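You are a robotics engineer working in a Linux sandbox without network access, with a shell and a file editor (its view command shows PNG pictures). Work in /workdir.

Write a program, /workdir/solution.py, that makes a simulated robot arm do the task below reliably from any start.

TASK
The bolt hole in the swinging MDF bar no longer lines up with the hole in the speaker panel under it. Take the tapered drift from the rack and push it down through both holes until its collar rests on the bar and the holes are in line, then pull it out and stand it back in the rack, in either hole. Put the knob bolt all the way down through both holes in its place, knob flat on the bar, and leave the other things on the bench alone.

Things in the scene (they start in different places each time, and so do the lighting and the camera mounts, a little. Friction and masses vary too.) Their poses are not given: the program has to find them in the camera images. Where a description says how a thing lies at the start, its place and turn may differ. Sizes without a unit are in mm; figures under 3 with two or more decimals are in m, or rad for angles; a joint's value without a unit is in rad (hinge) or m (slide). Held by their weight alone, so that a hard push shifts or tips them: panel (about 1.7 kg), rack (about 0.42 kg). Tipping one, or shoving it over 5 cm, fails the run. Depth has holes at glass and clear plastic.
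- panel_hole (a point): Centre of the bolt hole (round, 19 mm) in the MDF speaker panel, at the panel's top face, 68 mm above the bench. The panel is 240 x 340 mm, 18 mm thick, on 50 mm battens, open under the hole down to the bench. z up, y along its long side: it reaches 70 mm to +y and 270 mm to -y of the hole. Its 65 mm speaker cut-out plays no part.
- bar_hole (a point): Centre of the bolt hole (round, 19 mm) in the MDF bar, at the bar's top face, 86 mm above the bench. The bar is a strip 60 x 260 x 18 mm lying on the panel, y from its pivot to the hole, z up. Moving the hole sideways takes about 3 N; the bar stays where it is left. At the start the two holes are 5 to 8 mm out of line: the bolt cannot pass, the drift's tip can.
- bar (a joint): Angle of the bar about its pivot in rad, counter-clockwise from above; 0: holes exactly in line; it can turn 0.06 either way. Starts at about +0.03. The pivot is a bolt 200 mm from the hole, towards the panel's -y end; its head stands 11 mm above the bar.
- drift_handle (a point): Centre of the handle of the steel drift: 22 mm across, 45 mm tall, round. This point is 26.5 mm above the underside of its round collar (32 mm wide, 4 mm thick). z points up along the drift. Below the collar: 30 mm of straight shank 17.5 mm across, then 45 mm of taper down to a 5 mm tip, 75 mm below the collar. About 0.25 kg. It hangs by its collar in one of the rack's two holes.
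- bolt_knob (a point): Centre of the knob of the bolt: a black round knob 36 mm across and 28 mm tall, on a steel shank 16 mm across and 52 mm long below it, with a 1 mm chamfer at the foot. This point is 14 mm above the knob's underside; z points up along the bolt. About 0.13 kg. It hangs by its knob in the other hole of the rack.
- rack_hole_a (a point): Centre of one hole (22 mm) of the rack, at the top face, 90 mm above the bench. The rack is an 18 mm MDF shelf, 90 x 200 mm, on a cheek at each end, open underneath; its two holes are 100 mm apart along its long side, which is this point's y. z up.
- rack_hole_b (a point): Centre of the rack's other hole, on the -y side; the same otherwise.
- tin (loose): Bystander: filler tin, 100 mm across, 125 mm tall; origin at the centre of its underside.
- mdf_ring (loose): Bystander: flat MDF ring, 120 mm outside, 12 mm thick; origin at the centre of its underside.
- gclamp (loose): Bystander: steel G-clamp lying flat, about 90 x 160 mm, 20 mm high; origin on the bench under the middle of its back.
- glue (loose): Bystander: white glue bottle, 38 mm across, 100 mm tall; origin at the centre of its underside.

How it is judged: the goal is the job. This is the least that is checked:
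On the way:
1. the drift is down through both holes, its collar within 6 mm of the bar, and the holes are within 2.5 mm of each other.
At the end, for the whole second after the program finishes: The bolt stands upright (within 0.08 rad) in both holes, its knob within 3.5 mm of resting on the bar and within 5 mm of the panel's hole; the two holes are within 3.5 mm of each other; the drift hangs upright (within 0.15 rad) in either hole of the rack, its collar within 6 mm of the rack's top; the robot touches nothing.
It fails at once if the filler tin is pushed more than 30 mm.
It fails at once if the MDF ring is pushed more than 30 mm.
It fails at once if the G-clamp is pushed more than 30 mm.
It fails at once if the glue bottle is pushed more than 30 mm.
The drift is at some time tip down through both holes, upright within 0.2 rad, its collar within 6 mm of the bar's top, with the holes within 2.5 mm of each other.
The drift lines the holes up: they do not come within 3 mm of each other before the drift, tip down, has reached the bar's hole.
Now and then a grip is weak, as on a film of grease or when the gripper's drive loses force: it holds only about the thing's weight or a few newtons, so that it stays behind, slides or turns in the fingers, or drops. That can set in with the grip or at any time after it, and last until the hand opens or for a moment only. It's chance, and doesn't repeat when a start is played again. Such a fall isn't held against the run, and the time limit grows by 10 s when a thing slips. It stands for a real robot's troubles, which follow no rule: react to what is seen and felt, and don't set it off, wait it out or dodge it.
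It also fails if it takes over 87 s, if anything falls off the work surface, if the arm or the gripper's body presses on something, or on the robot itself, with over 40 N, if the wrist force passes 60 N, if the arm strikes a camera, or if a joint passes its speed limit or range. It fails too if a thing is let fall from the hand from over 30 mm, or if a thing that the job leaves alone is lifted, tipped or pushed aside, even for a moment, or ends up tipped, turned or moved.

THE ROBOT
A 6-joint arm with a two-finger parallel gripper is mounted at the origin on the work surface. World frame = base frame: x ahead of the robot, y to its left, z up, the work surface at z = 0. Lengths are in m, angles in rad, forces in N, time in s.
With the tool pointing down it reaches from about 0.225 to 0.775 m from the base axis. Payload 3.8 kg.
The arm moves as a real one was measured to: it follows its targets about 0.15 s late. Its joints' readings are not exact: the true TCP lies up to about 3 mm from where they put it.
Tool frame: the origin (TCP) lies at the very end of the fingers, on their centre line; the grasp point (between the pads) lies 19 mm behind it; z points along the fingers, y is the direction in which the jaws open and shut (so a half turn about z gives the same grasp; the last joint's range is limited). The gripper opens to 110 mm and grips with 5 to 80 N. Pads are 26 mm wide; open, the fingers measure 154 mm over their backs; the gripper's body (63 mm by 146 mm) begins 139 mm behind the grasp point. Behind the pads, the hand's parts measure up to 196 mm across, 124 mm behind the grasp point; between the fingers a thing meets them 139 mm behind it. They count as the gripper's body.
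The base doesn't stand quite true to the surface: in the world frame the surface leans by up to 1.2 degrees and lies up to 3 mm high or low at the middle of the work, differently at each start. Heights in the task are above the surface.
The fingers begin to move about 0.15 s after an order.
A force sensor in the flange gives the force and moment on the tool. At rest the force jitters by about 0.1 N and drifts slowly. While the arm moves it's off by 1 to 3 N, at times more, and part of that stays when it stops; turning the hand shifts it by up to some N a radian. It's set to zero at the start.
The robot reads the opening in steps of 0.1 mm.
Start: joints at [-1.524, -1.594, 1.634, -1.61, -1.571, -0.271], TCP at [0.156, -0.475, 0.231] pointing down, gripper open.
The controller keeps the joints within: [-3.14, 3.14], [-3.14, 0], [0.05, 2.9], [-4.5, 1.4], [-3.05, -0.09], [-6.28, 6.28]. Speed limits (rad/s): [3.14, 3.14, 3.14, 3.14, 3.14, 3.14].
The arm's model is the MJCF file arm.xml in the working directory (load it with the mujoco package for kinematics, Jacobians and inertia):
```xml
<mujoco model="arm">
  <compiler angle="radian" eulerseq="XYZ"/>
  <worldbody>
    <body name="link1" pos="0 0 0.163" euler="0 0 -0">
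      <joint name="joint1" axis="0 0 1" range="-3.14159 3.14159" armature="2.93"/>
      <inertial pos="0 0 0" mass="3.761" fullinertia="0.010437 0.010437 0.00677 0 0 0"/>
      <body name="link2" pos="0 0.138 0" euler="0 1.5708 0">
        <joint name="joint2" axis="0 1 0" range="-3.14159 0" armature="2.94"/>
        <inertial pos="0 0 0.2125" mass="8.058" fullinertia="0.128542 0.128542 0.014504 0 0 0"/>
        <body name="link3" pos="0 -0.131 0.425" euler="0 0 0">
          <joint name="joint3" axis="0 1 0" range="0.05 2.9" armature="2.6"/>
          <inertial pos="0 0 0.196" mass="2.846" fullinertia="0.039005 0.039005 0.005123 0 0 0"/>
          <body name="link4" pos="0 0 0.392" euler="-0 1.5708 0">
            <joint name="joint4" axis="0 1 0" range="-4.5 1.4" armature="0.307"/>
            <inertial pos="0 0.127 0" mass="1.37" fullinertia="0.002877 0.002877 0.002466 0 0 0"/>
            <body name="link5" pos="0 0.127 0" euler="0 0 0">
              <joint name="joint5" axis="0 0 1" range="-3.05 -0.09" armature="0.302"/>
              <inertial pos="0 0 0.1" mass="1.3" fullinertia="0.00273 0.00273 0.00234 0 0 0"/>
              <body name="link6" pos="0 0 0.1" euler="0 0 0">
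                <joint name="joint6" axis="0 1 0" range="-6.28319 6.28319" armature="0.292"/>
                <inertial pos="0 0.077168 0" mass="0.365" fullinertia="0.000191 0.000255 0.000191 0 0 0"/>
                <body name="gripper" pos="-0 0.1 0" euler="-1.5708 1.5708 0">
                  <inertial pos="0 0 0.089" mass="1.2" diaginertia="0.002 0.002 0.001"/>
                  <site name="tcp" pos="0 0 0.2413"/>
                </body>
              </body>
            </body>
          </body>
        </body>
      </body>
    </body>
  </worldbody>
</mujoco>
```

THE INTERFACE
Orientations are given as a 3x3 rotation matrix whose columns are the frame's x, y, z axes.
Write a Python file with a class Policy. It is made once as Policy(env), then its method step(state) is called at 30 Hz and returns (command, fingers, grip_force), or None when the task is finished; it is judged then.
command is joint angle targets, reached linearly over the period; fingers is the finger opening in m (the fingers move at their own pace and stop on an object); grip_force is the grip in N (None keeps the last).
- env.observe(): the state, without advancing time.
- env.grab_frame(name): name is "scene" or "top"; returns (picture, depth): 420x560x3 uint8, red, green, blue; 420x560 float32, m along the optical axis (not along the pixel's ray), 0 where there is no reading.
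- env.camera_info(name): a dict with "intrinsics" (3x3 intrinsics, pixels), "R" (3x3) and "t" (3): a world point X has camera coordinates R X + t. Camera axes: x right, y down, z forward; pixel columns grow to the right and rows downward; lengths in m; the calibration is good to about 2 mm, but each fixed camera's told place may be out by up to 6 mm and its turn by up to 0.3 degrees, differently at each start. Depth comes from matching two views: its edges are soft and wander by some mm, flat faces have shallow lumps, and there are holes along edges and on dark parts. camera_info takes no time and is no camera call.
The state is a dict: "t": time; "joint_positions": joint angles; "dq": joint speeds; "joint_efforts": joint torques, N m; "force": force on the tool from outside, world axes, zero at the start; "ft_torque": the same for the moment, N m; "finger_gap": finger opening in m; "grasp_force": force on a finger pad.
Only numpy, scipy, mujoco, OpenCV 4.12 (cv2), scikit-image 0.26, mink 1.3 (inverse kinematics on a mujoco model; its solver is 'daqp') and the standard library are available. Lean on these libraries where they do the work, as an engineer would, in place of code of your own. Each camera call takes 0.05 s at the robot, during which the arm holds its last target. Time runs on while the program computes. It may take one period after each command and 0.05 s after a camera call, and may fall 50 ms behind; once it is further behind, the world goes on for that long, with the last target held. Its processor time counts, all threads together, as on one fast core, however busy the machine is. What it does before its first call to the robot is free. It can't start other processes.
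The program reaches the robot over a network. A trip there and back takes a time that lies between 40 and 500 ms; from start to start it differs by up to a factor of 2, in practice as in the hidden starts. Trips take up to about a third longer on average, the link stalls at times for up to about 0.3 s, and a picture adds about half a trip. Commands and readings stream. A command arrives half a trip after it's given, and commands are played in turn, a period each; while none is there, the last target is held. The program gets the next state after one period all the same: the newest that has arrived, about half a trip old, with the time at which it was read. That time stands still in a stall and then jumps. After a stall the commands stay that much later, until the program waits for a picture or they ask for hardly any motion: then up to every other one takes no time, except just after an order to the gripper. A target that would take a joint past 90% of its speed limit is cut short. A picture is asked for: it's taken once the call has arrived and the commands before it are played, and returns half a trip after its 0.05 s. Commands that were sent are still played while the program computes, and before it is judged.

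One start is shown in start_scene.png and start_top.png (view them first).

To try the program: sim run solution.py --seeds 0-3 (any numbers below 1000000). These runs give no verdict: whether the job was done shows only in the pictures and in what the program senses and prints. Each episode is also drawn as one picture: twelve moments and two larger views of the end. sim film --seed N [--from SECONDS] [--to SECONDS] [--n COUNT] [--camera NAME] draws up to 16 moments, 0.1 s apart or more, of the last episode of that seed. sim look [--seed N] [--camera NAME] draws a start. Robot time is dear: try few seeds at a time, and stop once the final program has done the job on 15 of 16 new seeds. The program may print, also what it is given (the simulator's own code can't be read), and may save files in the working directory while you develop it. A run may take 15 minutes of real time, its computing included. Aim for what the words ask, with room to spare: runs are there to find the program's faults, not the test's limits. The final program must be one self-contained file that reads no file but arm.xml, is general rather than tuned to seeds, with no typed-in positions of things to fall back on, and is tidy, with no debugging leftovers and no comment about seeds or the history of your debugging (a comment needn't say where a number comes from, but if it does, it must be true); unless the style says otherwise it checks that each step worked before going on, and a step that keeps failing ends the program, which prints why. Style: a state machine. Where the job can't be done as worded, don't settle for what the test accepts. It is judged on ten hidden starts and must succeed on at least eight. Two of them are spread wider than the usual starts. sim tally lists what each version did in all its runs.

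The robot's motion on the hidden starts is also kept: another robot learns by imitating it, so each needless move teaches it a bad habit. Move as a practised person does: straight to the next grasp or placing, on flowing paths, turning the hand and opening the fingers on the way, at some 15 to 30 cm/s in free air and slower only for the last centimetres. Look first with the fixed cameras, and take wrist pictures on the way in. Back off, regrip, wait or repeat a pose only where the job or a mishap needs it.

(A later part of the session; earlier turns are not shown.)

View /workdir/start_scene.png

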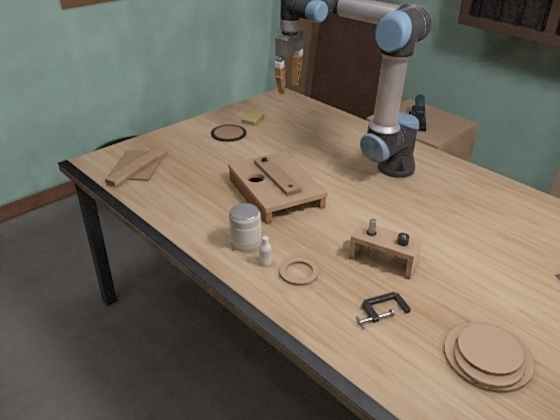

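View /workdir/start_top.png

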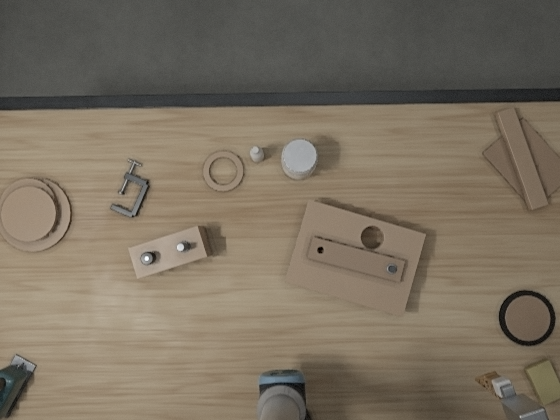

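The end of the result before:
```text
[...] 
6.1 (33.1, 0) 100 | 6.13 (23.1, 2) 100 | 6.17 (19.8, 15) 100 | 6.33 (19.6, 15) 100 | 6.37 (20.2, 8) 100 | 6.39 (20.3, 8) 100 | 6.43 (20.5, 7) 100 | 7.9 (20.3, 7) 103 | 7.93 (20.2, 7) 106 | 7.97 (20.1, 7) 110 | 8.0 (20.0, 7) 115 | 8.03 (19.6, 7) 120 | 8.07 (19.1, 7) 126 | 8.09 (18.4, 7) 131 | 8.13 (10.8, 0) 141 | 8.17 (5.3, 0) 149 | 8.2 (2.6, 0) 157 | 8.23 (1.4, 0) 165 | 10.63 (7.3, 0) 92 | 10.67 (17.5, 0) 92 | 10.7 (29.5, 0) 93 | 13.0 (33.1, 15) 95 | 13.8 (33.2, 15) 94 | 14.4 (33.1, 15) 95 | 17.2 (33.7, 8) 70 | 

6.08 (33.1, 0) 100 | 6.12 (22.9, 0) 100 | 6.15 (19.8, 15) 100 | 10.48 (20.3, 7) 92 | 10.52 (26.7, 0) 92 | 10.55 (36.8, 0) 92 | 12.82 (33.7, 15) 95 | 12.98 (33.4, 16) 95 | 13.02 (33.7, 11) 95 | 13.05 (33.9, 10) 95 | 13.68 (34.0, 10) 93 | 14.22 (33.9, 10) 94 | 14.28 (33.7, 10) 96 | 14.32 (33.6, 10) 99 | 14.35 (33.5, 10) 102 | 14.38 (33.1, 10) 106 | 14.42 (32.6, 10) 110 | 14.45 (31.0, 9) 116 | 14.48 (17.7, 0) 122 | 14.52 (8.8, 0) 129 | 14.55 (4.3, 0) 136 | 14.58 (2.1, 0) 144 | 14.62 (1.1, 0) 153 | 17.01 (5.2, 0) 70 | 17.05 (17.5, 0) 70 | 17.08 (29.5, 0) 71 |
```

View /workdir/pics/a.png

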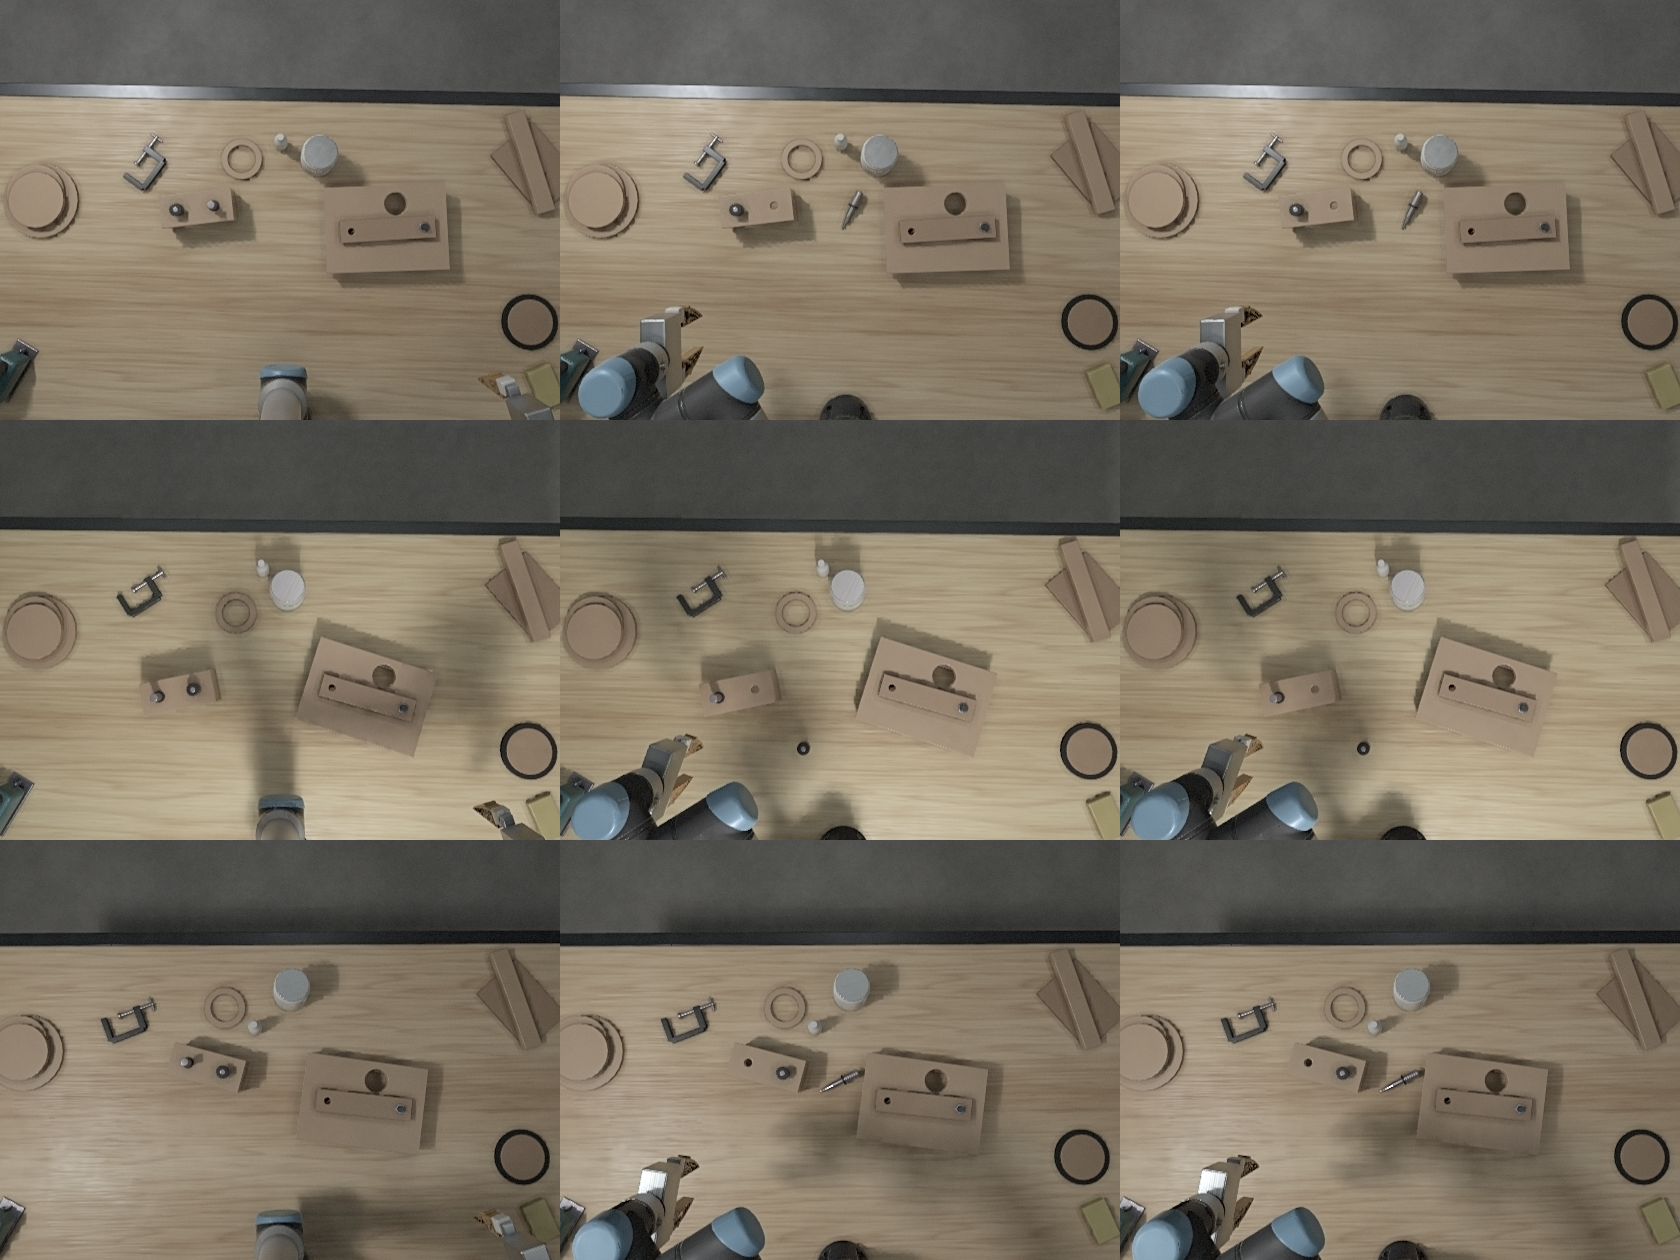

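```bash
cd /workdir; cat > solution.py <<'E'
"""Line up the bar with the drift, rack the drift, and put the knob bolt in its place.

The task is a queue of jobs, each "this part into that hole", worked off by a state machine:

    survey -> reach -> grasp -> carry -> insert -> release -> reach ... -> withdraw

    carry    -> put_back   the grip fails while the part is still over the place it came from
    insert   -> carry      the next job is for the same part and the grip is sound
    any      -> search     the part has left the hand, or was let go without being felt to seat

Planning is done in the bench frame: the top camera's world, levelled so that z is the height
above the bench. A hand pose is (x, y, z, yaw, tilt, roll): yaw is the bearing of the jaw axis and
tilt the lean about that axis. Lengths are in m, angles in rad, forces in N, times in s.
"""
from collections import deque
from dataclasses import dataclass, field
from enum import Enum, auto
from functools import cached_property

import cv2
import mink
import mujoco
import numpy as np
from scipy import ndimage, optimize
from scipy.spatial.transform import Rotation

DT = 1 / 30
UP = np.array([0.0, 0.0, 1.0])

# The things on the bench.
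PANEL_TOP, BAR_TOP, RACK_TOP = 0.068, 0.086, 0.090
PANEL_SIZE, RACK_SIZE = (0.240, 0.340), (0.090, 0.200)
PANEL_HOLE_Y, RACK_HOLE_Y = 0.100, 0.050    # from the board's centre
JOINT_RADIUS, RACK_RADIUS = 0.0095, 0.011
MISALIGNMENT = 0.0065                       # middle of the range at the start
BAR_DRAG = 4.0                              # a little more than it takes to swing the bar
TALLEST = 0.16                              # whatever is seen above this is the robot

# The robot. The wrist's blue cap lies on the tool axis, where the top camera can see it.
CAP_FACE, CAP_RIM, CAP_RADIUS = 0.398, 0.395, 0.0357
POINTING_DOWN = np.array([[0.0, 1.0, 0.0], [1.0, 0.0, 0.0], [0.0, 0.0, -1.0]])
LOOKOUT = np.array([0.22, -0.31, 0.23])     # the hand here leaves the top camera a clear view
JAW_ROOM = 0.026                            # opening beyond a part's width
FULL_GRIP = 70.0

# Motion.
SPEED, ACCELERATION = 0.28, 0.8
TURN_RADIUS = 0.2                           # travel that a radian of turning counts as
JOINT_STEP = 2.0 * DT
ARRIVAL_SPEED, TOUCH_SPEED = 0.14, 0.006
SWING_HEIGHT = 0.21                         # a leaning hand turns only above this
LAG_STEPS = 10                              # periods within which the arm should have followed

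# Touch.
SEAT_FORCE, BUMP_FORCE = 7.0, 16.0
GIVE = 0.001                                # sideways speed per newton of sideways load
MAX_MISHAPS = 6                             # in one job


class Failure(Exception):
    """A step that cannot be completed; the message says why."""


class Outcome(Enum):
    """How lowering a part ended."""
    SEATED = auto()     # its head was felt to come down on the board
    BLOCKED = auto()    # its tip stands on something
    UNSURE = auto()     # the hand is all the way down but has felt nothing
    LOST = auto()       # it has left the fingers


@dataclass(eq=False)
class Hole:
    centre: np.ndarray                      # at the top face
    radius: float
    swing: np.ndarray = field(default_factory=lambda: np.zeros(3))  # the bar's way into line


@dataclass(eq=False)
class Part:
    """A round peg with a head. Its seat is the centre of the head's underside."""
    name: str
    width: float                            # where it is gripped
    seat_radius: float
    head: float                             # height above the seat
    length: float                           # below the seat
    tip_radius: float
    grip_height: float                      # of the fingertips above the seat
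    overtravel: float                       # how far the fingers may slide down it when seating
    grip: float                             # light enough to slip before the wrist is overloaded
    rims: tuple                             # (image, height, radius, rise) of circles seen from above
    seat: np.ndarray = None
    axis: np.ndarray = None                 # from tip to head while it lies; None while it stands
    home: Hole = None

    @property
    def slide(self):
        """How far it can slide down before it leaves the fingers."""
        return self.head - self.grip_height


def make_drift():
    return Part("drift", width=0.022, seat_radius=0.016, head=0.049, length=0.075,
                tip_radius=0.0025, grip_height=0.010, overtravel=0.011, grip=25.0,
                rims=(("light", 0.002, 0.016, 0.6), ("warmth", 0.048, 0.011, 0.12)))


def make_bolt():
    return Part("bolt", width=0.036, seat_radius=0.018, head=0.028, length=0.052,
                tip_radius=0.007, grip_height=0.006, overtravel=0.004, grip=20.0,
                rims=(("light", 0.014, 0.0185, 0.5), ("light", 0.028, 0.007, -0.8)))


def unit(v):
    return v / np.linalg.norm(v)


def at_height(point, z):
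    """A copy of a point or pose at another height."""
    moved = np.array(point, float)
    moved[2] = z
    return moved


def apart(a, b):
    """Horizontal distance."""
    return np.hypot(a[0] - b[0], a[1] - b[1])


def hand_axes(pose):
    return Rotation.from_euler("ZXY", pose[3:]).as_matrix() @ POINTING_DOWN


def nearest_yaw(yaw, reference):
    """The same grasp, turned by half turns to lie nearest the reference."""
    return yaw + np.pi * round((reference - yaw) / np.pi)


# ------------------------------------------------------------------------------------ seeing

class Camera:
    """A pinhole camera; a point X has camera coordinates R X + t."""

    def __init__(self, K, R, t):
        self.K, self.R, self.t = K, R, t
        self.centre = -R.T @ t

    def in_frame(self, axes, origin):
        return Camera(self.K, self.R @ axes, self.R @ origin + self.t)

    def project(self, points):
        pixels = (points @ self.R.T + self.t) @ self.K.T
        return pixels[..., :2] / pixels[..., 2:]

    def rays(self, pixels):
        """Directions through (column, row) pixels, each of unit depth."""
        return (pixels - self.K[:2, 2]) / np.diag(self.K)[:2] @ self.R[:2] + self.R[2]

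    def lift(self, pixels, height):
        """Where the pixels' rays meet a level plane."""
        rays = self.rays(pixels)
        return self.centre + rays * ((height - self.centre[2]) / rays[..., 2:])

    def points(self, depth, pixels):
        """The points seen at these pixels; NaN where there is no reading."""
        z = depth[pixels[..., 1], pixels[..., 0]]
        return self.centre + self.rays(pixels) * np.where(z > 0, z, np.nan)[..., None]

    def cloud(self, depth):
        return self.points(depth, np.dstack(np.indices(depth.shape)[::-1]))

    def sample(self, image, points):
        """The image's values at a 2-D array of points."""
        pixels = self.project(points).astype(np.float32)
        return cv2.remap(image, pixels, None, cv2.INTER_CUBIC, borderMode=cv2.BORDER_REPLICATE)


def fit_bench(cloud):
    """Axes and origin of the bench's surface, from the points within the arm's reach."""
    points = cloud[::3, ::3].reshape(-1, 3)
    reach = np.hypot(points[:, 0], points[:, 1])
    points = points[(reach > 0.2) & (reach < 0.85) & (np.abs(points[:, 2]) < 0.03)]
    terms = np.c_[points[:, :2], np.ones(len(points))]
    keep = np.ones(len(points), bool)
    for tolerance in (0.012, 0.008, 0.006, 0.006):
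        plane = np.linalg.lstsq(terms[keep], points[keep, 2], rcond=None)[0]
        keep = np.abs(terms @ plane - points[:, 2]) < tolerance
    normal = unit(np.array([-plane[0], -plane[1], 1.0]))
    y = unit(np.cross(normal, [1.0, 0.0, 0.0]))
    return np.c_[np.cross(y, normal), y, normal], plane[2] * UP


def fit_rectangle(rim, size):
    """Misfit, centre and long axis of a rectangle of known size laid on an outline."""
    centre, sides, degrees = cv2.minAreaRect(rim.astype(np.float32) * 1000)
    if np.abs(np.sort(sides) / 1000 - size).max() > 0.08:
        return np.inf, None, None

    def distances(x):
        c, s = np.cos(x[2]), np.sin(x[2])
        local = (rim - x[:2]) @ np.array([[s, c], [-c, s]])
        return (np.abs(local) - np.array(size) / 2 - x[3:]).max(axis=1)

    start = [*np.array(centre) / 1000, np.radians(degrees + 90 * (sides[1] > sides[0])), 0, 0]
    fit = optimize.least_squares(distances, start, loss="cauchy", f_scale=0.003, max_nfev=12)
    misfit = np.median(np.abs(fit.fun)) + np.abs(fit.x[3:]).mean()
    return misfit, fit.x[:2], np.array([np.cos(fit.x[2]), np.sin(fit.x[2]), 0.0])


class View:
    """One picture from the top camera."""

    def __init__(self, camera, picture, depth):
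        self.camera, self.depth = camera, depth
        self.rgb = picture.astype(np.float32) + 8

    @cached_property
    def cloud(self):
        return self.camera.cloud(self.depth)

    @cached_property
    def light(self):
        return np.log(cv2.cvtColor(self.rgb, cv2.COLOR_RGB2GRAY))

    @cached_property
    def warmth(self):
        """Red minus blue: high on wood, near zero on steel, negative on the wrist's cap."""
        return (self.rgb[..., 0] - self.rgb[..., 2]) / self.rgb.mean()

    @cached_property
    def tint(self):
        """Warmth for each pixel's own brightness, which a shadow hardly changes."""
        return (self.rgb[..., 0] - self.rgb[..., 2]) / np.exp(self.light)

    def disc(self, point, radius):
        """Mask of the pixels that show a level disc about a point."""
        centre, edge = self.camera.project(np.array([point, point + [radius, 0, 0]]))
        mask = np.zeros(self.depth.shape, np.uint8)
        cv2.circle(mask, centre.round().astype(int), round(np.linalg.norm(edge - centre)), 1, -1)
        return mask > 0

    def heights(self, mask):
        """The heights read within a mask."""
        z = self.camera.points(self.depth, np.argwhere(mask)[:, ::-1])[:, 2]
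        return z[np.isfinite(z)]

    def find_board(self, size, height, name):
        """Centre and long axis of the level rectangle of this size and height."""
        level = (np.abs(self.cloud[..., 2] - height) < 0.010).astype(np.uint8)
        level = cv2.morphologyEx(cv2.medianBlur(level, 3), cv2.MORPH_OPEN, np.ones((5, 5)))
        outlines = cv2.findContours(level, cv2.RETR_EXTERNAL, cv2.CHAIN_APPROX_NONE)[0]
        fits = [fit_rectangle(self.camera.lift(outline[::2, 0], height)[:, :2], size)
                for outline in outlines if len(outline) > 100]
        misfit, centre, axis = min(fits, key=lambda fit: fit[0], default=(np.inf, None, None))
        if misfit > 0.012:
            raise Failure(f"the {name} is not to be seen")
        return np.r_[centre, height], axis

    def find_rims(self, guess, rims, arc=np.pi):
        """The point near `guess` under a stack of level circles, and how well they match (to 1).

        Each rim is (image, height, radius, rise): the image rises outward by about `rise` there.
        A spoke's vote is capped, so that a shadow or a glint can't outvote the rest. `arc` is the
        half angle used, about the direction away from the camera.
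        """
        away = guess - self.camera.centre
        angles = np.arctan2(away[1], away[0]) + arc * np.linspace(-1, 1, 65)[1::2]
        spokes = np.c_[np.cos(angles), np.sin(angles), np.zeros(len(angles))]
        for reach, count in ((0.012, 17), (0.0018, 13)):
            steps = np.linspace(-reach, reach, count)
            centres = guess + np.dstack(np.meshgrid(steps, steps, [0.0])).reshape(-1, 3)
            scores = 0.0
            for image, height, radius, rise in rims:
                outer, inner = (
                    self.camera.sample(getattr(self, image), centres[:, None] + height * UP + r * spokes)
                    for r in (radius + 0.001, radius - 0.001))
                scores = scores + np.tanh((outer - inner) / rise).mean(axis=1) / len(rims)
            guess = centres[scores.argmax()]
        return guess, scores.max()

    def find_bar_hole(self, guess):
        return self.find_rims(at_height(guess, BAR_TOP), [("light", 0.0, JOINT_RADIUS, 0.6)])

    def find_cap(self, tcp):
        """How far the wrist's cap is seen from where it should be over an upright hand."""
        face = self.heights(self.disc(tcp + CAP_FACE * UP, 0.018)) - CAP_FACE
        face = face[np.abs(face - tcp[2]) < 0.02]
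        if len(face) < 100:
            raise Failure("the wrist is not to be seen")
        seen, _ = self.find_rims(at_height(tcp, np.median(face)),
                                 [("warmth", CAP_RIM, CAP_RADIUS, 0.6)], arc=1.4)
        return seen - tcp

    def find_stray(self, wood, ignore):
        """Mask of the largest grey thing that covers what was wood, other than the robot."""
        z = ndimage.grey_dilation(np.nan_to_num(self.cloud[..., 2]), size=13)
        grey = (wood - self.tint > 0.5 * wood) & (wood > 0.15) & (z < TALLEST + 0.04) & ~ignore
        grey = cv2.morphologyEx(grey.astype(np.uint8), cv2.MORPH_CLOSE, np.ones((3, 3)))
        _, labels, stats, centres = cv2.connectedComponentsWithStats(grey)
        reach = np.linalg.norm(self.camera.lift(centres, 0.0)[:, :2], axis=1)
        areas = stats[:, cv2.CC_STAT_AREA]
        areas = np.where((reach > 0.25) & (reach < 0.85) & (areas < 600), areas, 0)
        return labels == areas.argmax() if areas.max() >= 50 else None


class Terrain:
    """A height map of the bench without the drift and the bolt."""
    CELL, EXTENT = 0.004, 1.0

    def __init__(self, view, parts):
        z = cv2.medianBlur(np.nan_to_num(view.cloud[..., 2]).astype(np.float32), 3)
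        points = np.c_[view.cloud[..., :2].reshape(-1, 2), z.ravel()]
        points = points[(points[:, 2] > 0.007) & (points[:, 2] < TALLEST)
                        & (np.abs(points[:, :2]) < self.EXTENT).all(axis=1)]
        for part in parts:
            points[apart(points.T, part.seat) < 0.032, 2] = RACK_TOP
        self.map = np.zeros((round(2 * self.EXTENT / self.CELL) + 1,) * 2, np.float32)
        np.maximum.at(self.map, self.cells(points), points[:, 2].astype(np.float32))

    def cells(self, points):
        xy = np.clip(np.atleast_2d(points)[:, :2], -self.EXTENT, self.EXTENT)
        return tuple(((xy + self.EXTENT) / self.CELL).round().astype(int).T)

    def height(self, points, radius=0.0, parts=()):
        """The greatest height within about `radius` of each point, these parts included."""
        side = 2 * round(radius / self.CELL) + 1
        heights = cv2.dilate(self.map, np.ones((side, side)))[self.cells(points)]
        for part in parts:
            near = apart(np.atleast_2d(points).T, part.seat) < radius + part.seat_radius
            heights = np.where(near, np.maximum(heights, part.seat[2] + part.head), heights)
        return heights

    def support(self, point):
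        """The height of the surface under a point: a known level if it is near one."""
        height = float(self.height(point)[0])
        level = min((0.0, PANEL_TOP, BAR_TOP, RACK_TOP), key=lambda z: abs(z - height))
        return level if abs(level - height) < 0.009 else height


def locate_stray(view, mask, part, terrain):
    """Seat and axis (None if it stands) of a part that covers the mask."""
    heights = view.heights(mask)
    if len(heights) < 15:
        raise Failure(f"the fallen {part.name} gives no depth")
    top = np.percentile(heights, 90)
    pixels = np.argwhere(mask)[:, ::-1]
    outline = view.camera.lift(pixels, top - part.width / 2)
    line = np.linalg.svd(outline - outline.mean(axis=0), full_matrices=False)[2][0]
    along = outline @ line
    if np.ptp(along) < 2 * part.seat_radius + 0.35 * (part.head + part.length):
        crown = view.cloud[mask & (view.cloud[..., 2] > top - 0.006)].mean(axis=0)
        seat = at_height(crown, top - part.head)
        return view.find_rims(seat, part.rims)[0], None

    if along.mean() < (along.min() + along.max()) / 2:      # the head is the bulkier end
        along = -along
    at_head = along > along.max() - part.head
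    at_tip = along < along.min() + 0.012
    head_top = np.nanpercentile(view.cloud[mask][at_head, 2], 70)
    middle = view.camera.lift(pixels[at_head], head_top - part.width / 2).mean(axis=0)
    floor = terrain.support(outline[at_tip].mean(axis=0))
    tip = view.camera.lift(pixels[at_tip], floor + part.tip_radius).mean(axis=0)

    # On a level surface it rests on its tip and the edge of its seat, at a known pitch.
    span = part.length + part.head / 2
    pitch = np.arctan((part.seat_radius - part.tip_radius) / part.length)
    if abs(middle[2] - tip[2] - span * np.sin(pitch)) > 0.008:
        pitch = np.arcsin(np.clip((middle[2] - tip[2]) / span, -0.5, 0.95))
    middle[2] = tip[2] + span * np.sin(pitch)
    axis = np.cos(pitch) * unit(at_height(middle - tip, 0.0)) + np.sin(pitch) * UP
    return middle - axis * part.head / 2, axis


# ------------------------------------------------------------------------------------ moving

class Kinematics:
    """The arm's model, placed in the bench frame."""

    def __init__(self):
        self.model = mujoco.MjModel.from_xml_path("arm.xml")
        self.configuration = mink.Configuration(self.model)
        self.task = mink.FrameTask("tcp", "site", position_cost=1.0, orientation_cost=0.3)
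        self.limits = [mink.ConfigurationLimit(self.model)]
        self.axes, self.origin = np.eye(3), np.zeros(3)     # of the bench, in the robot's frame

    def pose(self, joints):
        self.configuration.update(joints)
        tcp = self.configuration.data.site("tcp")
        turn = Rotation.from_matrix(self.axes.T @ tcp.xmat.reshape(3, 3) @ POINTING_DOWN.T)
        return np.r_[(tcp.xpos - self.origin) @ self.axes, turn.as_euler("ZXY")]

    def wrist(self, joints):
        """Centres of the three wrist housings."""
        self.configuration.update(joints)
        centres = [self.configuration.data.body(name).xpos for name in ("link4", "link5", "link6")]
        return (np.array(centres) - self.origin) @ self.axes

    def solve(self, joints, pose):
        """The joints for a pose close to that of the given joints."""
        self.configuration.update(joints)
        self.task.set_target(mink.SE3.from_rotation_and_translation(
            mink.SO3.from_matrix(self.axes @ hand_axes(pose)), self.axes @ pose[:3] + self.origin))
        for _ in range(2):
            step = mink.solve_ik(self.configuration, [self.task], 1.0, "daqp", 1e-7, limits=self.limits)
            self.configuration.integrate_inplace(step, 1.0)
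        return self.configuration.q

    def follow(self, joints, start, goal):
        """The joints after a move between two poses; None if the arm ends strained or short."""
        for pose in np.linspace(start, goal, 9)[1:]:
            joints = self.solve(joints, pose)
        margin = np.abs(joints[:, None] - self.model.jnt_range).min()
        arrived = np.linalg.norm(self.pose(joints)[:3] - goal[:3]) < 0.002
        unfolded = np.linalg.norm(self.wrist(joints)[:, :2], axis=1).min() > 0.22
        return joints if arrived and unfolded and margin > 0.15 else None


def timed(path, end_speed=0.0, speed=SPEED):
    """Poses, one a period, along a finely sampled path that starts at rest."""
    scaled = path * [1, 1, 1, TURN_RADIUS, TURN_RADIUS, TURN_RADIUS]
    keep = np.r_[True, np.linalg.norm(np.diff(scaled, axis=0), axis=1) > 1e-7]
    path, steps = path[keep], np.diff(scaled[keep], axis=0)
    if len(path) < 3:
        return path[-1:]
    lengths = np.linalg.norm(steps, axis=1)
    bends = np.linalg.norm(np.diff(steps / lengths[:, None], axis=0), axis=1)
    curvature = 2 * bends / (lengths[1:] + lengths[:-1]) + 1e-9
    squared = np.r_[0.0, np.minimum(speed ** 2, 2 * ACCELERATION / curvature), end_speed ** 2]
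    gain = 2 * ACCELERATION * np.r_[0.0, lengths.cumsum()]
    squared = np.minimum(np.minimum.accumulate(squared - gain) + gain,
                         np.minimum.accumulate((squared + gain)[::-1])[::-1] - gain)
    speeds = np.sqrt(np.maximum(squared, 0.0))
    times = np.r_[0.0, (2 * lengths / (speeds[1:] + speeds[:-1])).cumsum()]
    ticks = np.linspace(0, times[-1], int(np.ceil(times[-1] / DT)) + 1)[1:]
    return np.column_stack([np.interp(ticks, times, column) for column in path.T])


def bezier(a, b, c, d):
    u = np.linspace(0, 1, 120)[:, None]
    return (1 - u) ** 3 * a + 3 * (1 - u) ** 2 * u * b + 3 * (1 - u) * u ** 2 * c + u ** 3 * d


def route(start, goal, floor):
    """A path straight up, over in one arch, and straight down, with the hand above floor(path).

    `floor(points, slack)` is the least height for the TCP, with obstacles widened by `slack`.
    An end that is already well above the floor needs no upright stretch.
    """
    ends = np.array([start, goal])
    clear = floor(ends, 0.02) + 0.004
    a, d = (at_height(end, max(end[2], z)) for end, z in zip(ends, clear))
    b, c = (end + (other - end) * (0.3 if z_end > z + 0.04 else 0.0)
            for end, other, z_end, z in zip((a, d), (d, a), ends[:, 2], clear))
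    least = floor(bezier(a, b, c, d), 0.0)
    for rise in np.arange(min(0.2 * apart(a, d), 0.045), 0.16, 0.015):
        b[2] = a[2] + rise if apart(a, b) == 0 else a[2]
        c[2] = d[2] + rise if apart(c, d) == 0 else d[2]
        arch = bezier(a, b, c, d)
        if (arch[:, 2] >= least).all():
            break
    return np.vstack([np.linspace(start, a, 40), arch, np.linspace(d, goal, 40)])


def hand_outline(opening):
    """Points on the fingers and the gripper's body, in the tool frame."""
    fingers = [(x, side * (opening / 2 + back), -z)
               for z in np.arange(0.0, 0.145, 0.008) for x in (-0.013, 0.0, 0.013)
               for side in (-1, 1) for back in (0.0, min(0.004 + 0.3 * z, 0.024))]
    body = [(x, y, -z) for z in np.arange(0.135, 0.30, 0.02) for x in (-0.045, 0.0, 0.045)
            for y in np.linspace(-0.105, 0.105, 11)]
    return np.array(fingers + body)


class Hand:
    """The commanded hand and what it senses. Its motions are generators that yield once a period."""

    def __init__(self, kinematics, state):
        self.kinematics = kinematics
        self.joints = np.array(state["joint_positions"])
        self.pose = kinematics.pose(self.joints)
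        self.velocity = np.zeros(6)
        self.opening, self.grip = min(state["finger_gap"], 0.11), None
        self.zero = np.zeros(3)
        self.sense(state)

    def sense(self, state):
        self.actual = self.kinematics.pose(state["joint_positions"])[:3]
        self.force = state["force"] @ self.kinematics.axes
        self.gap, self.pad_force = state["finger_gap"], state["grasp_force"]

    @property
    def load(self):
        return self.force - self.zero

    def tare(self, share=1.0):
        self.zero = self.zero + share * self.load

    def command(self, pose):
        """Go to a nearby pose: in one period, or in more if the joints need them."""
        goal = self.kinematics.solve(self.joints, pose)
        periods = int(np.abs(goal - self.joints).max() / JOINT_STEP) + 1
        self.velocity, self.pose = (pose - self.pose) / (periods * DT), np.array(pose)
        for joints in np.linspace(self.joints, goal, periods + 1)[1:]:
            self.joints = joints
            yield

    def travel(self, poses, until=lambda: False):
        """Run through the poses. Returns False, after braking, if `until` cut the move short."""
        for pose in poses:
            if until():
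                velocity = self.velocity
                for share in (0.7, 0.45, 0.25, 0.1, 0.0):
                    yield from self.command(self.pose + share * velocity * DT)
                return False
            yield from self.command(pose)
        return True

    def go_straight(self, goal, speed=SPEED):
        yield from self.travel(timed(np.linspace(self.pose, goal, 40), speed=speed))

    def wait(self, until, timeout):
        """Stand still until a condition holds; returns whether it did."""
        self.velocity = np.zeros(6)
        for _ in range(round(timeout / DT)):
            if until():
                return True
            yield
        return False

    def settle(self, tolerance):
        yield from self.wait(lambda: np.linalg.norm(self.actual - self.pose[:3]) < tolerance, 1.0)


# ------------------------------------------------------------------------------------ the task

class Policy:
    """Each state is a generator that yields once a period and returns the next state."""

    def __init__(self, env):
        self.env = env
        self.kinematics = Kinematics()
        self.drift, self.bolt = make_drift(), make_bolt()
        self.jobs = deque()
        self.hand = None
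        self.sighted = False        # whether the hand has been found in the camera's picture
        self.held = None            # the held part's seat, in the tool frame
        self.held_gap = 0.0
        self.upright_angles = None  # the hand's angles at which the held part hangs upright
        self.slipped = False        # whether the present grip has given way at any time
        self.mishaps = 0
        self.machine = self.run()

    def step(self, state):
        if self.hand is not None:
            self.hand.sense(state)
        try:
            next(self.machine)
        except StopIteration:
            return None
        return self.hand.joints, self.hand.opening, self.hand.grip

    def run(self):
        state = self.survey
        try:
            while state is not None:
                state = yield from state()
            print("Done: the bolt is in the joint and the drift is in the rack.")
        except Failure as failure:
            print(f"Stopped in '{state.__name__}': {failure}.")

    # States.

    def survey(self):
        """Find the bench, the bar's hole, the drift and the bolt."""
        info = self.env.camera_info("top")
        camera = Camera(info["intrinsics"], info["R"], info["t"])
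        picture, depth = self.env.grab_frame("top")
        self.kinematics.axes, self.kinematics.origin = fit_bench(camera.cloud(depth))
        self.camera = camera.in_frame(self.kinematics.axes, self.kinematics.origin)
        view = View(self.camera, picture, depth)

        centre, along = view.find_board(PANEL_SIZE, PANEL_TOP, "panel")
        hole, match = max((view.find_bar_hole(centre + side * PANEL_HOLE_Y * along) for side in (1, -1)),
                          key=lambda found: found[1] - np.ptp(view.tint[view.disc(found[0], 0.016)]) * 0)
        if match < 0.3:
            raise Failure("the bar's hole is not to be seen")
        across = np.cross(along * np.sign((hole - centre) @ along), UP)
        side = -1 if (hole - centre) @ across > 0.002 else 1    # the bar is expected to lie to -x
        self.joint = Hole(hole, JOINT_RADIUS, side * MISALIGNMENT * across)

        self.rack_ends = self.find_rack(view)
        knobs = [view.find_rims(end, self.bolt.rims) for end in self.rack_ends]
        if knobs[0][1] > knobs[1][1]:
            self.rack_ends = self.rack_ends[::-1]
        for part, end in zip((self.drift, self.bolt), self.rack_ends):
            part.seat, match = view.find_rims(end, part.rims)
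            if match < 0.2:
                raise Failure(f"the {part.name} is not to be seen in the rack")
            part.home = Hole(part.seat.copy(), RACK_RADIUS)

        self.terrain = Terrain(view, (self.drift, self.bolt))
        self.wood = view.tint.copy()
        shelf = np.median(self.wood[view.disc(self.rack_ends.mean(axis=0), 0.02)])
        for part in (self.drift, self.bolt):
            self.wood[view.disc(part.seat + part.head / 2 * UP, 0.032)] = shelf

        self.hand = Hand(self.kinematics, self.env.observe())
        self.yaw = nearest_yaw(np.arctan2(across[1], across[0]), self.hand.pose[3])
        self.jobs.extend([(self.drift, self.joint), (self.drift, self.drift.home), (self.bolt, self.joint)])
        yield
        return self.reach

    def reach(self):
        """Bring the open fingers round the part."""
        hand, part = self.hand, self.part
        goal = self.plan_grasp() if part.axis is None else self.plan_lying_grasp()
        hand.opening = part.width + JAW_ROOM
        if apart(hand.pose, goal) < 0.05:
            yield from hand.wait(lambda: hand.gap > part.width + JAW_ROOM / 2, 1.0)

        if not self.sighted:
            hover = at_height(goal, part.seat[2] + part.head + 0.02)
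            yield from hand.travel(timed(route(hand.pose, hover, self.floor(hover))))
            yield from self.sight_hand()
        if apart(hand.pose, goal) < 0.018 and np.abs(hand.pose[3:] - goal[3:]).max() < 0.1:
            bend = at_height(goal, (hand.pose[2] + goal[2]) / 2)
            path = bezier(hand.pose, at_height(bend, hand.pose[2] * 0.6 + goal[2] * 0.4), bend, goal)
        else:
            path = route(hand.pose, goal, self.floor(goal))
        hand.tare()
        arrived = yield from hand.travel(timed(path), self.bumped)
        if not arrived:
            self.note(f"the hand touched something on its way to the {part.name}")
            yield from hand.go_straight(at_height(hand.pose, hand.actual[2] + 0.02))
            return self.search
        self.held = (part.seat - goal[:3]) @ hand_axes(goal)
        return self.grasp

    def grasp(self):
        """Close, and check that the fingers have stopped on the part."""
        hand, part = self.hand, self.part
        hand.opening, hand.grip = 0.0, part.grip
        gaps = deque(maxlen=3)

        def closed():
            gaps.append(hand.gap)
            squeezing = hand.pad_force > 0.15 * part.grip or hand.gap < 0.004
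            return squeezing and len(gaps) == gaps.maxlen and np.ptp(gaps) < 0.0004

        yield from hand.wait(closed, 1.5)
        if not part.width - 0.007 < hand.gap < part.width + 0.003:
            self.note(f"the fingers closed to {hand.gap * 1000:.0f} mm on the {part.name}")
            return self.search
        self.held_gap, self.slipped = hand.gap, False
        hole = self.hole
        in_hole = apart(part.seat, hole.centre) < 0.025 and part.seat[2] - hole.centre[2] < part.length - 0.01
        if in_hole and part.axis is None:
            hand.tare()
            return self.insert
        return self.carry

    def carry(self):
        """Draw the part out and take it to just above its hole, watching the grip."""
        hand, part = self.hand, self.part
        start, source = hand.pose.copy(), part.seat
        goal = np.r_[self.hole.centre + 0.3 * self.hole.swing, self.upright_angles]
        goal[:3] -= hand_axes(goal) @ self.held
        floor = self.floor(goal, hang=goal[2] - self.hole.centre[2] + part.length + part.slide - 0.004)
        goal[2] = floor(goal, 0.02)[0]
        hand.tare()

        def trouble():
            if self.grip_failing():
                if apart(hand.pose, start) < 0.004:
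                    return True
                hand.grip = FULL_GRIP
            return self.lost() or self.bumped()

        arrived = yield from hand.travel(timed(route(start, goal, floor), ARRIVAL_SPEED), trouble)
        hand.grip = part.grip
        if arrived:
            return self.insert
        if apart(hand.pose, start) < 0.015:
            self.note(f"the {part.name} did not come up with the hand")
            self.pick_pose = start
            return self.put_back
        if self.lost():
            self.note(f"the {part.name} fell on the way")
            return self.search
        self.note(f"the {part.name} touched something on the way")
        self.slipped = True
        yield from hand.go_straight(np.r_[hand.actual + 0.03 * UP, hand.pose[3:]])
        return self.carry

    def put_back(self):
        """Lower a badly held part to where it came from, for a fresh grip."""
        hand, part = self.hand, self.part
        yield from hand.go_straight(at_height(self.pick_pose, hand.pose[2]))
        if not self.lost():
            yield from self.lower(Hole(part.seat, RACK_RADIUS), self.pick_pose, speed=0.035, overtravel=0.0)
        yield from self.let_go()
        in_hole = any(np.linalg.norm(part.seat - hole.centre) < 0.01 for hole in (part.home, self.joint))
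        return self.reach if in_hole else self.search

    def insert(self):
        """Lower the part until its head seats, feeling for the hole if the tip misses it."""
        hand, part, hole = self.hand, self.part, self.hole
        upright = abs(hand.pose[4]) < 0.05
        speed = 0.06 if hole is not self.joint and upright and not self.slipped else 0.028
        aim = hand.pose.copy()
        outcome = yield from self.lower(hole, aim, speed, part.overtravel)
        if outcome is Outcome.BLOCKED:
            self.note(f"the {part.name}'s tip missed the hole")
            for offset in self.search_pattern():
                above = at_height(aim, hand.actual[2] + 0.003)
                above[:3] += offset
                yield from hand.go_straight(at_height(hand.pose, above[2]))
                yield from hand.go_straight(above)
                outcome = yield from self.lower(hole, above, 0.014, part.overtravel)
                if outcome is not Outcome.BLOCKED:
                    break

        if outcome is Outcome.BLOCKED:
            if hole is not self.joint:
                raise Failure(f"the {part.name} will not go into the rack")
            self.jobs.appendleft((part, part.home))
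            self.slipped = True
            return self.carry
        if outcome is not Outcome.SEATED:
            self.note(f"the {part.name} slipped before it was felt to seat")
            yield from self.let_go()
            return self.search

        seat = hand.actual + hand_axes(hand.pose) @ self.held
        sound = upright and not self.slipped and abs(seat[2] - hole.centre[2]) < 0.004
        if not sound:               # only along the jaw axis do the fingers still centre the part
            jaw = hand_axes(hand.pose)[:, 1]
            seat = hole.centre + hole.swing + jaw * ((seat - hole.centre - hole.swing) @ jaw)
        part.seat, part.axis = seat, None
        if hole is self.joint:
            hole.centre, hole.swing = seat.copy(), np.zeros(3)
        self.finish_job()
        return self.carry if sound and self.jobs and self.part is part else self.release

    def release(self):
        yield from self.let_go()
        return self.reach if self.jobs else self.withdraw

    def search(self):
        """Stand aside and find the part again with the top camera."""
        hand, part = self.hand, self.part
        hand.opening = part.width + JAW_ROOM
        yield from hand.wait(lambda: hand.gap > part.width + 0.004, 1.0)
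        lookout = np.r_[LOOKOUT, self.level_yaw(), 0.0, 0.0]
        yield from hand.travel(timed(route(hand.pose, lookout, self.floor(lookout))))
        other = self.bolt if part is self.drift else self.drift

        last = None
        for _ in range(8):          # it may still be rolling
            view = self.look()
            mask = view.find_stray(self.wood, view.disc(other.seat + other.head / 2 * UP, 0.028))
            if mask is not None:
                part.seat, part.axis = locate_stray(view, mask, part, self.terrain)
                if part.axis is None or (last is not None and apart(part.seat, last) < 0.003):
                    break
                last = part.seat
            yield
        if mask is None:
            raise Failure(f"the {part.name} is nowhere to be seen")
        self.update_rack(view, other)

        if part.axis is not None and self.hole is not part.home:
            self.jobs.appendleft((part, part.home))     # stand it up first
        for hole in (part.home, self.joint):
            offset = part.seat - hole.centre - hole.swing
            if part.axis is None and np.hypot(*offset[:2]) < 0.007 and abs(offset[2]) < 0.007:
                part.seat = view.find_rims(at_height(part.seat, hole.centre[2]), part.rims)[0]
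                if hole is self.hole and not hole.swing.any():
                    self.finish_job()
                break
        return self.reach if self.jobs else None

    def withdraw(self):
        yield from self.hand.go_straight(at_height(self.hand.pose, self.hand.pose[2] + 0.06))
        yield from self.hand.settle(0.01)
        return None

    # Bookkeeping.

    @property
    def part(self):
        return self.jobs[0][0]

    @property
    def hole(self):
        return self.jobs[0][1]

    def finish_job(self):
        part, hole = self.jobs.popleft()
        if not self.jobs or self.jobs[0] != (part, self.joint):
            self.mishaps = 0

    def note(self, mishap):
        self.mishaps += 1
        if self.mishaps > MAX_MISHAPS:
            raise Failure(f"{mishap}, after {MAX_MISHAPS} other mishaps in the same job")
        print(f"Recovering: {mishap}.")

    # Looking.

    def look(self):
        return View(self.camera, *self.env.grab_frame("top"))

    def find_rack(self, view):
        centre, along = view.find_board(RACK_SIZE, RACK_TOP, "rack")
        return np.array([centre + RACK_HOLE_Y * along, centre - RACK_HOLE_Y * along])

    def update_rack(self, view, resting):
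        """Follow the rack if a fall has knocked it along, and the part that hangs in it."""
        try:
            ends = self.find_rack(view)
        except Failure:             # the fallen part hides its outline
            return
        if apart(ends[0], self.rack_ends[0]) > apart(ends[1], self.rack_ends[0]):
            ends = ends[::-1]
        if np.abs(ends - self.rack_ends).max() > 0.005:
            for part, shift in zip((self.drift, self.bolt), ends - self.rack_ends):
                part.home.centre = part.home.centre + shift
            self.rack_ends = ends
        resting.seat = view.find_rims(resting.home.centre, resting.rims)[0]

    def sight_hand(self):
        """Take out the offset between the camera's world and the robot's."""
        hand = self.hand
        yield from hand.settle(0.004)
        view = self.look()
        hand.sense(self.env.observe())
        shift = view.find_cap(hand.actual)
        self.kinematics.origin = self.kinematics.origin - self.kinematics.axes @ shift
        hand.pose[:3] += shift
        self.sighted = True

    # Planning.

    def floor(self, goal, hang=None):
        """The least TCP height on the way to a pose; `hang` is what a held part needs below it."""
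        parts = [part for part in (self.drift, self.bolt) if hang is None or part is not self.part]
        leaning = max(abs(self.hand.pose[4]), abs(goal[4])) > 0.1

        def least(points, slack):
            heights = self.terrain.height(points, 0.05 + slack, parts) + 0.010
            if hang is not None:
                heights = np.maximum(heights, self.terrain.height(points, 0.02 + slack, parts) + hang)
            return np.maximum(heights, SWING_HEIGHT) if leaning else heights
        return least

    def level_yaw(self):
        """The working yaw, give or take the whole half turns that the hand has made since."""
        return self.yaw + np.pi * np.trunc((self.hand.pose[3] - self.yaw) / np.pi + 1e-6 * np.sign(self.hand.pose[3] - self.yaw))

    def plan_grasp(self):
        """From above, with the jaws across the bar: the way in which they are stiffest and centre."""
        self.upright_angles = np.array([self.level_yaw(), 0.0, 0.0])
        return np.r_[self.part.seat + self.part.grip_height * UP, self.upright_angles]

    def plan_lying_grasp(self):
        """A leaning grasp of the head, from which leaning the other way stands the part up."""
        hand, part = self.hand, self.part
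        others = [other for other in (self.drift, self.bolt) if other is not part]
        outline = hand_outline(part.width + JAW_ROOM)
        pinch = part.seat + part.axis * (part.head / 2 + 0.003)
        bearing = np.arctan2(part.axis[0], -part.axis[1])
        yaw = nearest_yaw(bearing, hand.pose[3])
        sign = np.sign(np.cos(yaw - bearing))
        turn = np.arccos(part.axis[2])

        def attain(joints, start, pose):
            points = pose[:3] + outline @ hand_axes(pose).T
            if (points[:, 2] < self.terrain.height(points, 0.0, others) + 0.002).any():
                return None
            joints = self.kinematics.follow(joints, start, pose)
            if joints is None:
                return None
            wrist = self.kinematics.wrist(joints)
            return joints if (wrist[:, 2] > self.terrain.height(wrist, 0.07, others) + 0.08).all() else None

        for lean in turn * np.array([0.45, 0.35, 0.25, 0.12, 0.0]):
            grasp = np.r_[pinch, yaw, sign * lean, 0.0]
            grasp[:3] += 0.010 * hand_axes(grasp)[:, 2]
            joints = attain(hand.joints, hand.pose, grasp)
            if joints is None:
                continue
            held = (part.seat - grasp[:3]) @ hand_axes(grasp)
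            for swivel in sorted(np.linspace(-np.pi, np.pi, 17), key=abs):
                racked = np.r_[part.home.centre + 0.008 * UP, yaw + swivel, sign * (lean - turn), 0.0]
                racked[:3] -= hand_axes(racked) @ held
                if attain(joints, grasp, racked) is not None:
                    self.upright_angles = racked[3:]
                    return grasp
        raise Failure(f"the fallen {part.name} lies where the hand can't take it")

    def search_pattern(self):
        """Offsets at which to try the tip, the likeliest first."""
        hand, part, hole = self.hand, self.part, self.hole
        jaw = hand_axes(hand.pose)[:, 1]
        tip = hand.actual[2] + (hand_axes(hand.pose) @ self.held)[2] - part.length
        if hole is self.joint and tip < BAR_TOP - 0.010:    # through the bar, on the panel
            return [0.0025 * k * jaw for k in (1, -1, 2, -2)]
        step = 1.2 * (hole.radius - part.tip_radius)
        pattern = ((1, 0), (-1, 0), (0, 1), (0, -1), (2, 0), (-2, 0),
                   (1, 1), (-1, 1), (-1, -1), (1, -1), (3, 0), (-3, 0))
        return [step * (i * np.cross(UP, jaw) + j * jaw) for i, j in pattern]

    # Feeling.

    def lost(self):
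        return self.hand.gap < self.part.width - 0.009

    def grip_failing(self):
        """The pads have gone slack, or close in as the part slides towards their softer tips."""
        hand = self.hand
        failing = hand.pad_force < 0.75 * self.part.grip or hand.gap < self.held_gap - 0.00055
        self.slipped |= failing
        return failing

    def bumped(self):
        return np.linalg.norm(self.hand.load) > BUMP_FORCE

    def let_go(self):
        hand = self.hand
        hand.opening = hand.gap + JAW_ROOM if hand.gap > 0.01 else self.part.width + JAW_ROOM
        opened = yield from hand.wait(lambda: hand.gap > hand.opening - JAW_ROOM + 0.006, 2.0)
        if not opened:
            raise Failure("the fingers do not open")

    def lower(self, hole, aim, speed, overtravel):
        """Lower the held part over `aim`, giving way to the hole's walls; returns an Outcome.

        While the bar is out of line, the tip enters between the two holes' centres and is led
        over to the panel's as the taper takes hold.
        """
        hand, part = self.hand, self.part
        seated = hole.centre[2] - (hand_axes(aim) @ self.held)[2]     # TCP height with the head down
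        jaw = hand_axes(aim)[:, 1] * (-1 if hole.swing @ hand_axes(aim)[:, 1] < 0 else 1)
        sideways = np.array([jaw, np.cross(UP, jaw)])
        recent = deque([np.inf] * LAG_STEPS, maxlen=LAG_STEPS)
        pose, rate = at_height(aim, hand.pose[2]), max(-hand.velocity[2], 0.0)
        presses, pressed_at = 0, np.inf

        def lead(z):
            return np.interp(part.length - (z - seated), (0.0, 0.016, 0.045), (0.3, 0.75, 1.1))

        while not self.lost():
            self.grip_failing()
            height, actual = pose[2] - seated, hand.actual[2] - seated
            entry = part.length + (part.slide if self.slipped else 0.008)
            if actual > entry - 0.005 and np.linalg.norm(hand.load) < 4.0:
                hand.tare(0.3)
            side_load = sideways @ hand.load
            if actual < pressed_at - 0.0015:
                presses = 0

            if hand.load[2] > SEAT_FORCE + 0.7 * np.linalg.norm(side_load):
                presses, pressed_at, rate = presses + 1, actual, 0.0
                pose[2] = max(pose[2], hand.actual[2])
                if presses >= 3:
                    yield from hand.command(pose)
                    return Outcome.SEATED if actual < part.slide + 0.003 else Outcome.BLOCKED
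            elif height <= -overtravel:
                if actual < 0.0005 - overtravel:
                    return Outcome.UNSURE
            elif hand.actual[2] < recent[0] + 0.0005:       # otherwise the link has stalled
                wanted = min(np.sqrt(speed ** 2 + 2 * 0.4 * max(height - entry, 0.0)),
                             TOUCH_SPEED + 3.5 * max(height - 0.002, 0.0))
                rate = min(wanted, rate + ACCELERATION * DT, TOUCH_SPEED if presses else SPEED)
                pose[:3] += hole.swing * (lead(pose[2] - rate * DT) - lead(pose[2])) - rate * DT * UP
                drag = BAR_DRAG if hole.swing.any() and actual > 0.012 else 1.0
                excess = side_load - np.clip(side_load, (-drag, -1.0), 1.0)
                if actual < entry and not presses:
                    pose[:3] += GIVE * np.clip(excess, -6.0, 6.0) @ sideways * DT
            recent.append(pose[2])
            yield from hand.command(pose)
        return Outcome.LOST
E
cat > dev_tail.py <<'E'


# ---- development harness (not part of the solution)
import pickle as _pk, time as _tm, traceback as _tb
_Base = Policy
class _Env:
    def __init__(s, env, pics): s.e, s.pics = env, pics
    def __getattr__(s, k): return getattr(s.e, k)
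    def grab_frame(s, n):
        r = s.e.grab_frame(n); s.pics.append((n, r)); return r
class Policy(_Base):
    def __init__(s, env):
        s.pics, s.log, s.marks, s.t = [], [], [], 0
        super().__init__(_Env(env, s.pics))
        for n in 'reach grasp carry put_back insert release search withdraw'.split():
            def w(f=getattr(s, n), n=n):
                s.marks.append((s.t, n)); s.cur = n; s.t0 = s.t
                r = yield from f()
                if n in ('insert', 'search', 'put_back'):
                    print(f'  {s.t:.1f} {n}->{r and r.__name__} drift', (s.drift.seat*1e3).round(1), s.drift.axis, 'bolt', (s.bolt.seat*1e3).round(1), s.bolt.axis, 'slipped', s.slipped)
                return r
            w.__name__ = n; setattr(s, n, w)
        s.cur = 'survey'
    def inject(s, out): return out
    def step(s, st):
        s.t = st['t']
        try: out = super().step(st)
        except Exception: print(_tb.format_exc()[-900:]); out = None
        if not s.log and out is not None: print('  joint', (s.joint.centre*1e3).round(1), (s.joint.swing*1e3).round(1), 'drift', (s.drift.seat*1e3).round(1), 'bolt', (s.bolt.seat*1e3).round(1))
        if out is None:
            n = f'/workdir/data/r_{_tm.time_ns()%10**6}.pkl'; print(n)
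            _pk.dump(dict(pics=s.pics, log=s.log, marks=s.marks, info=s.env.camera_info('top')), open(n, 'wb')); return None
        h = s.hand; s.log.append((st, h.pose[:3].copy(), h.actual.copy(), h.load.copy(), h.pose.copy()))
        return s.inject(out)
E
cat > t2.py <<'E'
from solution import *
import pickle,glob,time
class Env:
    def __init__(s,info,frames,st): s.i,s.f,s.st=info,list(frames),st
    def camera_info(s,n): return s.i
    def grab_frame(s,n): return s.f.pop(0) if len(s.f)>1 else s.f[0]
    def observe(s): return s.st
if __name__=='__main__':
  for f in sorted(glob.glob('data/cap*')):
    d=pickle.load(open(f,'rb'));e=Env(d['top']['info'],d['top']['frames'],d['state']);P=Policy(e);t=time.process_time();P.step(d['state']);t1=time.process_time();P.step(d['state'])
    v=P.look();c,a=v.find_board(PANEL_SIZE,PANEL_TOP,'')
    print((P.joint.centre*1e3).round(1),(P.joint.swing*1e3).round(1),round(apart(P.drift.seat,P.bolt.seat)*1e3,1),round(t1-t,3),round(time.process_time()-t1,3),[round(v.find_bar_hole(c+s*.1*a)[1],2) for s in(1,-1)],[[round(v.find_rims(e_,p.rims)[1],2) for e_ in P.rack_ends] for p in(P.drift,P.bolt)])
  for f in sorted(glob.glob('data/e3*')):
    d=pickle.load(open(f,'rb'));e=Env(d['info']['top'],[d['pics'][0]['top'],d['pics'][-1]['top']],d['pics'][0]['st']);P=Policy(e);P.step(e.st);v=P.look()
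    for p,o in((P.drift,P.bolt),(P.bolt,P.drift)):
        ig=v.find_stray(P.wood,np.zeros((420,560),bool))
        for ig in (v.disc(o.seat+o.head/2*UP,.028),ig):
            m=v.find_stray(P.wood,ig)
            if m is not None: s,a=locate_stray(v,m,p,P.terrain);print(f,p.name,m.sum(),(s*1e3).round(1),a,(p.seat*1e3).round(1))
E
OMP_NUM_THREADS=1 python t2.py
```

```text
[587.1 -56.2  86. ] [ 6.2  2.  -0. ] 100.3 1.439 0.175 [np.float32(0.7), np.float32(0.23)] [[np.float32(0.34), np.float32(0.23)], [np.float32(0.2), np.float32(0.47)]]
[493.7 -94.4  86. ] [ 6.2 -1.8  0. ] 99.7 0.888 0.029 [np.float32(0.72), np.float32(0.4)] [[np.float32(0.33), np.float32(0.2)], [np.float32(0.25), np.float32(0.58)]]
[ 549.8 -171.7   86. ] [ 6.5  0.4 -0. ] 99.8 0.601 0.021 [np.float32(0.66), np.float32(0.32)] [[np.float32(0.3), np.float32(0.21)], [np.float32(0.22), np.float32(0.48)]]
[ 546.7 -181.2   86. ] [ 6.1 -2.1  0. ] 101.2 0.54 0.025 [np.float32(0.63), np.float32(0.34)] [[np.float32(0.33), np.float32(0.21)], [np.float32(0.25), np.float32(0.46)]]
[ 472.2 -123.9   86. ] [ 6.4 -1.   0. ] 100.0 0.644 0.032 [np.float32(0.74), np.float32(0.44)] [[np.float32(0.37), np.float32(0.28)], [np.float32(0.25), np.float32(0.54)]]
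[ 468.8 -125.    86. ] [ 6.2 -1.9  0. ] 100.2 0.75 0.033 [np.float32(0.63), np.float32(0.39)] [[np.float32(0.35), np.float32(0.28)], [np.float32(0.22), np.float32(0.51)]]
[602.3 -39.6  86. ] [ 6.4 -1.2  0. ] 100.5 1.004 0.03 [np.float32(0.67), np.float32(0.45)] [[np.float32(0.36), np.float32(0.22)], [np.float32(0.22), np.float32(0.49)]]
[596.8 -62.4  86. ] [ 6.5 -0.5  0. ] 100.7 0.805 0.022 [np.float32(0.48), np.float32(0.24)] [[np.float32(0.38), np.float32(0.2)], [np.float32(0.19), np.float32(0.42)]]
data/e3_107543.pkl drift 148 [529.9  -3.   15.8] [ 0.42665254 -0.88689595  0.177153  ] [582. 254.  90.]
data/e3_107543.pkl drift 86 [553.3 160.1  69.1] None [582. 254.  90.]
data/e3_107543.pkl bolt 148 [538.7 -21.4  10.8] [ 0.43096843 -0.89944861  0.07251495] [554.8 157.8  90. ]
data/e3_107543.pkl bolt 86 [551.5 157.7  90.1] None [554.8 157.8  90. ]
data/e3_660663.pkl drift 136 [616.  -10.   15.8] [ 0.90402609 -0.38904196  0.177153  ] [612.1 206.7  90. ]
data/e3_660663.pkl drift 76 [598.3 309.8  70.7] None [612.1 206.7  90. ]
data/e3_660663.pkl bolt 136 [635.5 -18.4   9.7] [ 0.917688   -0.39393726  0.05159621] [597.9 305.5  90. ]
data/e3_660663.pkl bolt 76 [597.4 304.7  91.7] None [597.9 305.5  90. ]
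data/e3_753878.pkl drift 142 [ 132.2 -583.9  -44.4] None [439.8 347.   90. ]
data/e3_753878.pkl bolt 142 [ 129.8 -570.7  -23.4] None [460.6 249.   90. ]
```

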